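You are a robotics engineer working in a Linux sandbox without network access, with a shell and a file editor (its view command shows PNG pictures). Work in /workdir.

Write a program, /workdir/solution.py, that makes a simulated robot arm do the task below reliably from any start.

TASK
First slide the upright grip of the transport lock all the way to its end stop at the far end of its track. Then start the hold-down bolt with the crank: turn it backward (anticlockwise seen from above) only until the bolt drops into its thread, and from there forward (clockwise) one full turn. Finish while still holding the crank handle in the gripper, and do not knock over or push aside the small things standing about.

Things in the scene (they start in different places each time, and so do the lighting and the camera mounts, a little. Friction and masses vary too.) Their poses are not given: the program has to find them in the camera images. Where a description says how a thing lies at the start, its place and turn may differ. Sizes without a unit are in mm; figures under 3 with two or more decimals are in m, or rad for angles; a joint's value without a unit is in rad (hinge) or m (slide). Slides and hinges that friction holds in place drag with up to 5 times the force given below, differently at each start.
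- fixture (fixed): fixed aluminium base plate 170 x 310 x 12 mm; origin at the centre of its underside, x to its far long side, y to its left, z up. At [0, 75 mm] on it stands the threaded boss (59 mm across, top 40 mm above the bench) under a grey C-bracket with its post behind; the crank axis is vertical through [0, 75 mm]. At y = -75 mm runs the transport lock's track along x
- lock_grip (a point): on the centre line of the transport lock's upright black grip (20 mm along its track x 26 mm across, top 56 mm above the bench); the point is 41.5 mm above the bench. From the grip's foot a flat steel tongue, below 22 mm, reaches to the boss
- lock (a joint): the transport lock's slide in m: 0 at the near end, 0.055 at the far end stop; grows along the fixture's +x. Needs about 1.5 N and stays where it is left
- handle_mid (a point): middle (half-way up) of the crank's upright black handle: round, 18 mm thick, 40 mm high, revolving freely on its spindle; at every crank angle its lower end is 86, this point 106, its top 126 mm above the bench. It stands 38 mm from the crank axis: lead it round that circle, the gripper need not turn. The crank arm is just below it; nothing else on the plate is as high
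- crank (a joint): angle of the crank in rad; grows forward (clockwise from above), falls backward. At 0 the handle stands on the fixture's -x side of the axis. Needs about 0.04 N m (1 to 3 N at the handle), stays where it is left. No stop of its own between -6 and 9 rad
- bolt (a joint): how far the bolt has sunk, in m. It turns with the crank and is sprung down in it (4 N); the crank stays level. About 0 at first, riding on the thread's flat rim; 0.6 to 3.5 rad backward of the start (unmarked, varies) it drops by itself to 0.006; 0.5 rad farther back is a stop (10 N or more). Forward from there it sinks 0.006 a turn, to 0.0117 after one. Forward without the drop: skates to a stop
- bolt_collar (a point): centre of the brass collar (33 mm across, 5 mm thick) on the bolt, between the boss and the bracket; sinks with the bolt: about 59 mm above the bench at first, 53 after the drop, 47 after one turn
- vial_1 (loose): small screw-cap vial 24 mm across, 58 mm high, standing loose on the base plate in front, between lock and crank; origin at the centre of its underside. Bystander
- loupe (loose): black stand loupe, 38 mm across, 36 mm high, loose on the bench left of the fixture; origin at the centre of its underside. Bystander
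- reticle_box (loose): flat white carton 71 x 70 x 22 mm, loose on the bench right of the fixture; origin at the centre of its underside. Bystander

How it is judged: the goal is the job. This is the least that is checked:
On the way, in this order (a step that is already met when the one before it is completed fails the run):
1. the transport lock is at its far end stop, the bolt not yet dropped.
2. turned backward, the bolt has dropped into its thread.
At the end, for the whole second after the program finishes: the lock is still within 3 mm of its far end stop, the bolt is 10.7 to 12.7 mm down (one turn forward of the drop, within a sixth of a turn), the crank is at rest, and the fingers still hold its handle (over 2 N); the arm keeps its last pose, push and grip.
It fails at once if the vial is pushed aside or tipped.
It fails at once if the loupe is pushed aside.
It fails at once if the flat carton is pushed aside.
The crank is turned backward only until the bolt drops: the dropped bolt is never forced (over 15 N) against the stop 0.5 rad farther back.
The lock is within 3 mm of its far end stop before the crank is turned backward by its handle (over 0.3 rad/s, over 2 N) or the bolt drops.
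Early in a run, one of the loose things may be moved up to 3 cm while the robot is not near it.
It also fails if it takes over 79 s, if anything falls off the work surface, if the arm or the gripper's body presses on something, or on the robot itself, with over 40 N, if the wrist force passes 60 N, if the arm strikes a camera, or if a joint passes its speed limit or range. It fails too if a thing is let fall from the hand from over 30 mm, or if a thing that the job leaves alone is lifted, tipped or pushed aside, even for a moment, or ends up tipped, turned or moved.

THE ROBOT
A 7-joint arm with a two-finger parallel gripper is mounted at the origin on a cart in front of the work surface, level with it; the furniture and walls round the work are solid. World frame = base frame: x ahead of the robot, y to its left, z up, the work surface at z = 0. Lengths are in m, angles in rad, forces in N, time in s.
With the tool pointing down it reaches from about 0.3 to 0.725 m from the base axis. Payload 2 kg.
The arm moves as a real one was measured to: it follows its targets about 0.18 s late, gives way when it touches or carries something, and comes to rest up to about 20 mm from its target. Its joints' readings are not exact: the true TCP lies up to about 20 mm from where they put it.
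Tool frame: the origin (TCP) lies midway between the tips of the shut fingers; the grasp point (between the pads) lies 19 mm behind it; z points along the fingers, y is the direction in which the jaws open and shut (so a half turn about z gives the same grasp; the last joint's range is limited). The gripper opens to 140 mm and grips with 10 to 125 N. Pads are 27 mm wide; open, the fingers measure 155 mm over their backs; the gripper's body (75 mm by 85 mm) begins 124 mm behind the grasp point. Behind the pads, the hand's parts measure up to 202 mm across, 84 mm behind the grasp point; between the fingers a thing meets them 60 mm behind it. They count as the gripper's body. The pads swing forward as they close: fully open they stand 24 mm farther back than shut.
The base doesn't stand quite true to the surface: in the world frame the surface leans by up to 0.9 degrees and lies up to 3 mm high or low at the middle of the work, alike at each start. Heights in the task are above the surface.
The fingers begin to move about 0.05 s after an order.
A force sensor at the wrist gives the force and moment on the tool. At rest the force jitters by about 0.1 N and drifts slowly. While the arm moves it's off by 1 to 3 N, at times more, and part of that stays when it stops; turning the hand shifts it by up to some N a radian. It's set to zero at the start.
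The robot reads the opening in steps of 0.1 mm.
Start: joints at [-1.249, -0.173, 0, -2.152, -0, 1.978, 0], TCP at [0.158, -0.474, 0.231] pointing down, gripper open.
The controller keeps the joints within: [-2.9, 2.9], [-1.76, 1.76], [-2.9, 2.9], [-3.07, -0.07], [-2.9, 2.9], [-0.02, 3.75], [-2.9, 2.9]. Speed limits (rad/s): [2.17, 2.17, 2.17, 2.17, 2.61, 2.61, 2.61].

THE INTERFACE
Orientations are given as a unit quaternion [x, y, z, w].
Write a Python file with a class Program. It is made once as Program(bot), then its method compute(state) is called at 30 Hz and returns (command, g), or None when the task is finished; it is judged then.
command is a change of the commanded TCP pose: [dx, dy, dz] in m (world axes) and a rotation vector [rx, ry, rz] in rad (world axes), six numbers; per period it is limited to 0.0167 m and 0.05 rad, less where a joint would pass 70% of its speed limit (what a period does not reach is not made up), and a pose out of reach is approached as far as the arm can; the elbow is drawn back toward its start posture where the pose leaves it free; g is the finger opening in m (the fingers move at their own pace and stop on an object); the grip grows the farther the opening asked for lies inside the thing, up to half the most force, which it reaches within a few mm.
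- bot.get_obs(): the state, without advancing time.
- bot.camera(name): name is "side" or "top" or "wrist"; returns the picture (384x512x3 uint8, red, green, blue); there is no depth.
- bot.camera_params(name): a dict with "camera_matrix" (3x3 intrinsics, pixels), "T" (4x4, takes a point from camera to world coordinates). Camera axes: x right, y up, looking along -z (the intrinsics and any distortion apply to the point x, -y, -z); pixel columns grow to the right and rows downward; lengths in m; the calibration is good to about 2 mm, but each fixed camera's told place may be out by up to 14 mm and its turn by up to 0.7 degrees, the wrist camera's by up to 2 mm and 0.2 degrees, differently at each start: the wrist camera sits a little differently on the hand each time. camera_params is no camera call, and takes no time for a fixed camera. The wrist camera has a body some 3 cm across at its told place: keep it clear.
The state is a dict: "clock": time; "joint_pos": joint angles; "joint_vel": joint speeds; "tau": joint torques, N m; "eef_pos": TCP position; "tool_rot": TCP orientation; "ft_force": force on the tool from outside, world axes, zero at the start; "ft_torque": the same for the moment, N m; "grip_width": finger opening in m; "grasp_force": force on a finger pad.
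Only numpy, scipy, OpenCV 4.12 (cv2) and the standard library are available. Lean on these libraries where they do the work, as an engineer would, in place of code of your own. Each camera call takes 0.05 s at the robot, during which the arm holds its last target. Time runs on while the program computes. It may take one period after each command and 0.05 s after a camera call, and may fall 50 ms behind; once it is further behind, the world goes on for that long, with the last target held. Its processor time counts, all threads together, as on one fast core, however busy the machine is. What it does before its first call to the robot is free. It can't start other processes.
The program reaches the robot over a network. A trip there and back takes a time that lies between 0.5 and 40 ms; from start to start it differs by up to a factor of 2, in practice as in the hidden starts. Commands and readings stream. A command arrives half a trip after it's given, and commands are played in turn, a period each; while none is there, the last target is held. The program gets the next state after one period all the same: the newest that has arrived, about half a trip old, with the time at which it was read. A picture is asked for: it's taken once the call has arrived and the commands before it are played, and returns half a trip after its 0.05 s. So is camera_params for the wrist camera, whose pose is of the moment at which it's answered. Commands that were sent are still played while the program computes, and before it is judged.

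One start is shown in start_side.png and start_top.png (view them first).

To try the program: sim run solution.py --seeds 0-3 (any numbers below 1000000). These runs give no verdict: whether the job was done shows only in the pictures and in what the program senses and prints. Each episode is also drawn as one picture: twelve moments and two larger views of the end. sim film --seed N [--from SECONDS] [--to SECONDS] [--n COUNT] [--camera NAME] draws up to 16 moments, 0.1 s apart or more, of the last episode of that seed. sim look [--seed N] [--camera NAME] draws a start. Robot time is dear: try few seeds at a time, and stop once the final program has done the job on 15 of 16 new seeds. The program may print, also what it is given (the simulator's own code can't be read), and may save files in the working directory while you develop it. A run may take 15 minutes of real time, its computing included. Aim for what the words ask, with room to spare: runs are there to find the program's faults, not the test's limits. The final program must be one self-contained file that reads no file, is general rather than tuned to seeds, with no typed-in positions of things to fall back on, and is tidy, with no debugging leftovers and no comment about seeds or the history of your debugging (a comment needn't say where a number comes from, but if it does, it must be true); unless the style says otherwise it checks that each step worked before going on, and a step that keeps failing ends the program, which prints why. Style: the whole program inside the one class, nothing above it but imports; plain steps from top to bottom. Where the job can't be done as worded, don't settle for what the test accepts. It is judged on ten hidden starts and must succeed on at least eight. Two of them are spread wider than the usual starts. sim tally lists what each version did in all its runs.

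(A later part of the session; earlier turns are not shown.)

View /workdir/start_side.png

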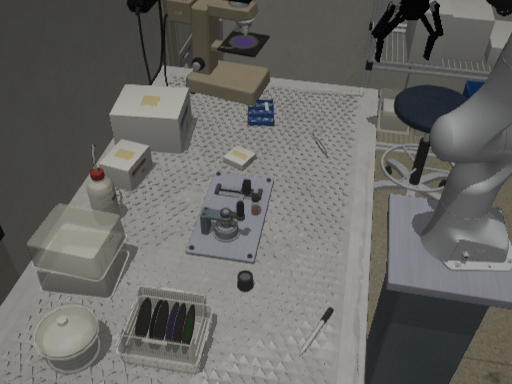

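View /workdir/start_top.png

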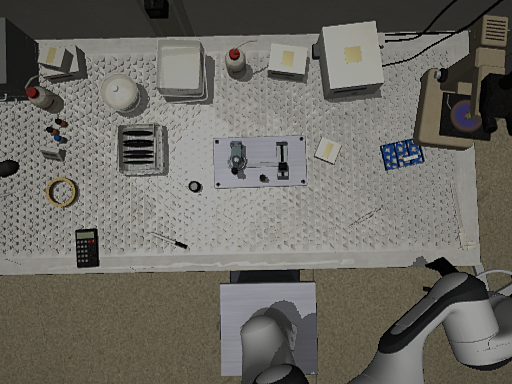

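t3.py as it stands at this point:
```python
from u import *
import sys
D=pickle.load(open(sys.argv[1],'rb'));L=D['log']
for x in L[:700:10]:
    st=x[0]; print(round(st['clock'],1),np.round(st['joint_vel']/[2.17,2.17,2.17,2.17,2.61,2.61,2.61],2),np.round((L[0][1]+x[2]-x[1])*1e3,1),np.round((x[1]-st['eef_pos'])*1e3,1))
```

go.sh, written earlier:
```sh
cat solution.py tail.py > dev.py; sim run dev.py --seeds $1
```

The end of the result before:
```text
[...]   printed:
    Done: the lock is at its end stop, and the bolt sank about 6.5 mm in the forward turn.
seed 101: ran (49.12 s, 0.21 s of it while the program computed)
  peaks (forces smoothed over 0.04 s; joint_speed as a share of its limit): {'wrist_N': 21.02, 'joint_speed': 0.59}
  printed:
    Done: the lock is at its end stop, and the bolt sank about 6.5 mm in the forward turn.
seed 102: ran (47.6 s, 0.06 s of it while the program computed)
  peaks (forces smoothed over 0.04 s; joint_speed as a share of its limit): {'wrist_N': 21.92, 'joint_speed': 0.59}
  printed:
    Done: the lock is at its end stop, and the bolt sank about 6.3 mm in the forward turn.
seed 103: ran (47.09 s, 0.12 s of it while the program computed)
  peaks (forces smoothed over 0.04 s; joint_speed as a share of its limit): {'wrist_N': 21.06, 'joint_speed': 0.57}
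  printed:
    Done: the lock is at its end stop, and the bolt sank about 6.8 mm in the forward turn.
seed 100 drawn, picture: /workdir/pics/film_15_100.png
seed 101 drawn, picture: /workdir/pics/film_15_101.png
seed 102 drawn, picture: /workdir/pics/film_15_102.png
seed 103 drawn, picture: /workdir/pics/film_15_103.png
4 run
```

```bash
cd /workdir; sim run solution.py --seeds 104-107 | grep -v drawn
```

View /workdir/pics/film_15_101.png

```text
seed 104: ran (45.54 s, 0.25 s of it while the program computed)
  peaks (forces smoothed over 0.04 s; joint_speed as a share of its limit): {'wrist_N': 21.38, 'joint_speed': 0.61}
  printed:
    Done: the lock is at its end stop, and the bolt sank about 6.5 mm in the forward turn.
seed 105: ran (45.1 s, 0.2 s of it while the program computed)
  peaks (forces smoothed over 0.04 s; joint_speed as a share of its limit): {'wrist_N': 21.42, 'joint_speed': 0.57}
  printed:
    Done: the lock is at its end stop, and the bolt sank about 6.3 mm in the forward turn.
seed 106: ran (43.38 s, 0.1 s of it while the program computed)
  peaks (forces smoothed over 0.04 s; joint_speed as a share of its limit): {'wrist_N': 21.59, 'joint_speed': 0.59}
  printed:
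    Done: the lock is at its end stop, and the bolt sank about 6.5 mm in the forward turn.
seed 107: ran (14.57 s, 0.08 s of it while the program computed)
  peaks (forces smoothed over 0.04 s; joint_speed as a share of its limit): {'wrist_N': 10.75, 'joint_speed': 0.66}
  printed:
    Stopped at 13.3 s: the fingers touch something on the way down
4 run
```

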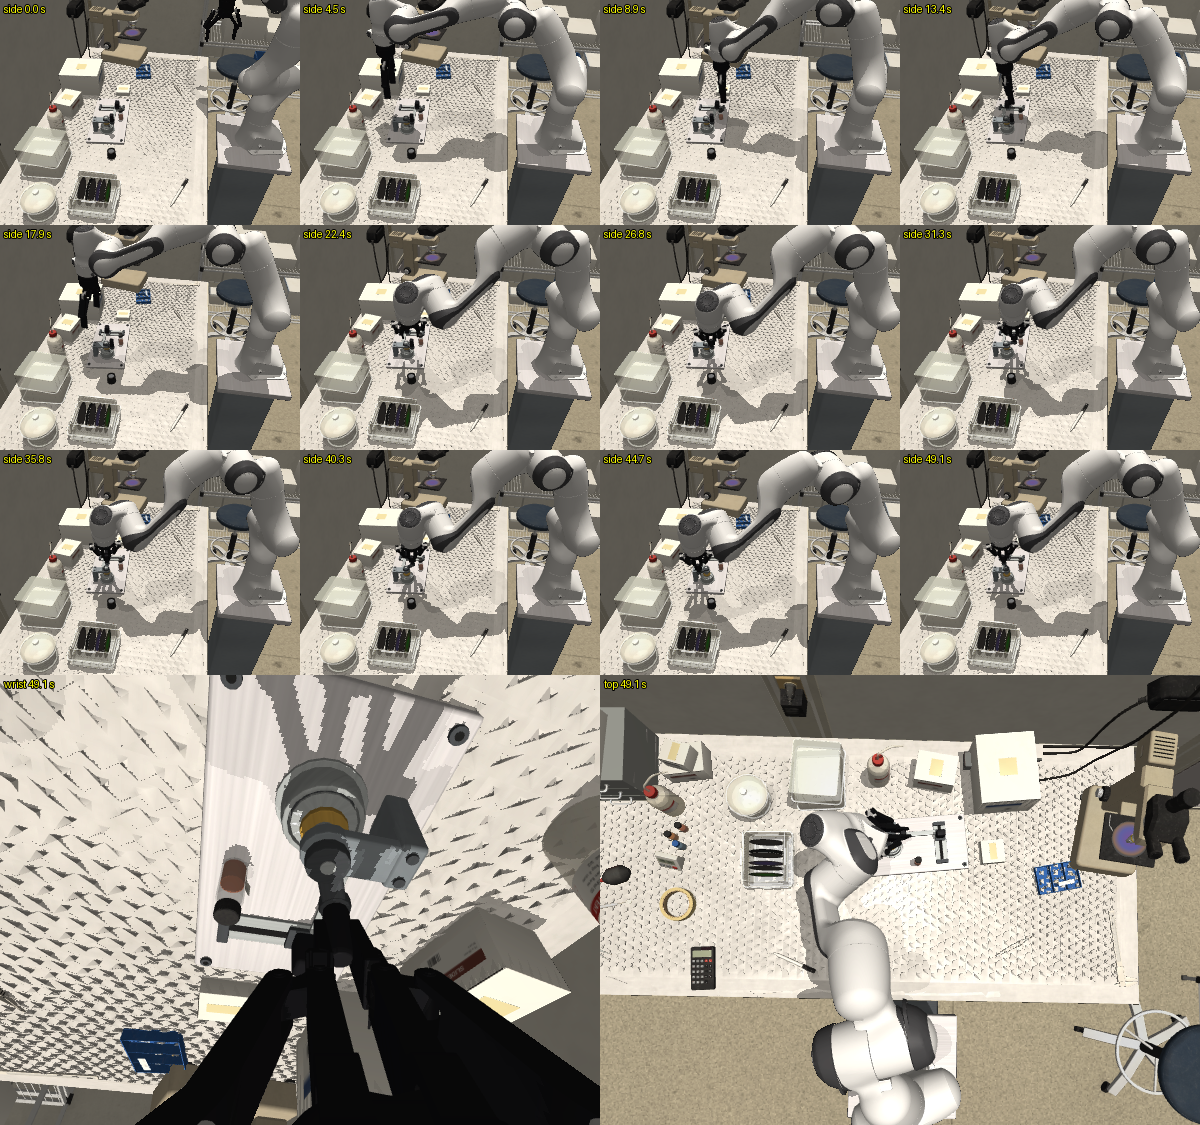

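```bash
cd /workdir; sed -i 's/if n==.refine_pose. and r is not None: return/if n=="refine_pose" and r is not None: return/' tail.py; bash go.sh 107; cp $(ls -t pics/film_*_107.png | sed -n 2p) a.png; python3 t3.py $(ls -t d/r_* | head -1)
```

View /workdir/a.png

```text
seed 107: ran (14.66 s)
  peaks (forces smoothed over 0.04 s; joint_speed as a share of its limit): {'wrist_N': 10.94, 'joint_speed': 0.66}
  printed:
      0.0 search_plate 1.0
      3.2 search_plate 1.0
      9.0 look (array([0.6695, 0.0254, 0.0045]), 3.11)
      9.0 look_at_lock 0.018
    Stopped at 13.2 s: the fingers touch something on the way down
    d/r_21984354.pkl
seed 107 drawn, picture: /workdir/pics/film_20_107.png
1 run
0.0 [-0. -0. -0. -0.  0.  0. -0.] [ 0.2  0.2 -0. ] [ 0.2  0.2 -0. ]
0.4 [ 0.02 -0.    0.02 -0.01  0.    0.    0.  ] [ 0.2  0.2 -0. ] [25.2 25.  -0.8]
0.7 [ 0.12 -0.11  0.1  -0.12  0.04  0.02 -0.  ] [ 0.2  0.2 -0. ] [47.3 51.9  1.6]
1.1 [ 0.2  -0.12  0.14 -0.13  0.07  0.05  0.  ] [ 0.2  0.2 -0. ] [57.  63.4 -1.8]
1.4 [ 0.24  0.    0.16 -0.02  0.05  0.08  0.04] [ 0.2  0.2 -0. ] [64.6 65.9 -2.9]
1.7 [ 0.21  0.12  0.15  0.09 -0.    0.1   0.05] [ 0.2  0.2 -0. ] [74.5 61.1 -3.6]
2.1 [ 0.18  0.29  0.08  0.26 -0.14  0.04  0.07] [ 0.2  0.2 -0. ] [71.8 50.9 -5.1]
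2.4 [ 0.18  0.29 -0.    0.29 -0.14  0.    0.03] [ 0.2  0.2 -0. ] [54.5 36.4 -3.2]
2.7 [ 0.14  0.16 -0.06  0.18 -0.05 -0.   -0.  ] [ 0.2  0.2 -0. ] [20.5  7.8  1.1]
3.1 [ 0.06  0.01 -0.07  0.02 -0.    0.   -0.  ] [ 0.2  0.2 -0. ] [ 1.2 -2.5  4.6]
3.5 [ 0.04  0.   -0.05  0.    0.   -0.   -0.  ] [ 0.2  0.2 -0. ] [-2.   0.9  4. ]
3.8 [ 0.03 -0.   -0.04 -0.    0.02  0.   -0.11] [ 0.2  0.2 -0. ] [-4.6  1.7  4.7]
4.1 [ 0.01  0.   -0.03 -0.    0.03 -0.   -0.19] [ 0.2  0.2 -0. ] [-8.7  1.3  4.5]
4.5 [ 0.    0.   -0.02 -0.    0.04  0.   -0.24] [ 0.2  0.2 -0. ] [-14.4   0.2   3.2]
4.9 [-0.   -0.01 -0.02 -0.02  0.04 -0.   -0.3 ] [ 0.2  0.2 -0. ] [-18.3  -0.4   3.6]
5.2 [-0.   -0.01 -0.01 -0.01  0.03 -0.02 -0.33] [ 0.2  0.2 -0. ] [-18.8  -1.2   3.5]
5.5 [ 0.   -0.   -0.01 -0.    0.02 -0.03 -0.35] [ 0.2  0.2 -0. ] [-18.4  -1.8   3.5]
5.9 [-0.   -0.   -0.    0.    0.01 -0.04 -0.35] [ 0.2  0.2 -0. ] [-17.8  -2.    3.9]
6.2 [ 0.   -0.   -0.   -0.    0.   -0.04 -0.34] [ 0.2  0.2 -0. ] [-16.7  -1.9   4.6]
6.5 [-0.   -0.    0.   -0.   -0.   -0.03 -0.33] [ 0.2  0.2 -0. ] [-15.7  -3.1   4.8]
6.9 [ 0.   -0.    0.   -0.01 -0.01 -0.02 -0.31] [ 0.2  0.2 -0. ] [-15.4  -4.6   4.3]
7.2 [ 0.02 -0.01 -0.01 -0.02 -0.02 -0.01 -0.26] [ 0.2  0.2 -0. ] [-15.   -5.7   4.7]
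7.5 [ 0.01 -0.02 -0.   -0.02 -0.02 -0.   -0.22] [ 0.2  0.2 -0. ] [-14.1  -5.8   5.2]
7.9 [ 0.   -0.02  0.01 -0.02 -0.03  0.   -0.17] [ 0.2  0.2 -0. ] [-12.7  -3.8   5.6]
8.2 [-0.61  0.01  0.66 -0.06 -0.15 -0.01 -0.01] [ 0.2  0.2 -0. ] [-7.7 -7.9  3.3]
8.5 [-0.2   0.04  0.21 -0.01 -0.06 -0.   -0.01] [ 0.2  0.2 -0. ] [-2.4 -1.8 -0.4]
8.9 [-0.  0.  0. -0. -0.  0. -0.] [ 0.2  0.2 -0. ] [-2.3 -2.1  1.1]
9.3 [-0.    0.    0.    0.   -0.01  0.    0.  ] [ 0.2  0.2 -0. ] [ 8.1  6.2 -7.5]
9.6 [ 0.2   0.21 -0.06  0.14 -0.16 -0.    0.14] [ 0.2  0.2 -0. ] [ 41.9  32.3 -28.7]
9.9 [ 0.23  0.24 -0.13  0.25 -0.06 -0.    0.06] [ 0.2  0.2 -0. ] [ 29.8  23.4 -22.9]
10.3 [ 0.05  0.01 -0.03  0.09 -0.01 -0.07 -0.  ] [ 0.2  0.2 -0. ] [ 8.2 -2.   5.5]
10.6 [ 0.04  0.   -0.04  0.02 -0.    0.   -0.  ] [ 0.2  0.2 -0. ] [4.7 3.  6.4]
10.9 [ 0.03 -0.   -0.03  0.02  0.02  0.   -0.  ] [ 0.2  0.2 -0. ] [0.9 2.9 8.2]
11.3 [ 0.01 -0.   -0.02  0.01  0.02 -0.    0.  ] [ 0.2  0.2 -0. ] [-1.7 -1.  10.5]
11.6 [ 0.01 -0.01 -0.01 -0.    0.01 -0.   -0.  ] [ 0.2  0.2 -0. ] [-3.4 -2.  11.7]
11.9 [ 0.01 -0.01 -0.01 -0.    0.01  0.   -0.01] [ 0.2  0.2 -0. ] [-6.5 -2.4  8.3]
12.3 [-0.    0.   -0.   -0.    0.   -0.   -0.01] [ 0.2  0.2 -0. ] [-8.9 -2.7  6.7]
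12.6 [ 0.   -0.01 -0.   -0.01 -0.   -0.   -0.  ] [ 0.2  0.2 -0. ] [-7.9 -2.7  7.2]
12.9 [ 0. -0. -0. -0. -0.  0. -0.] [ 0.2  0.2 -0. ] [-6.2 -2.4  1.4]
```

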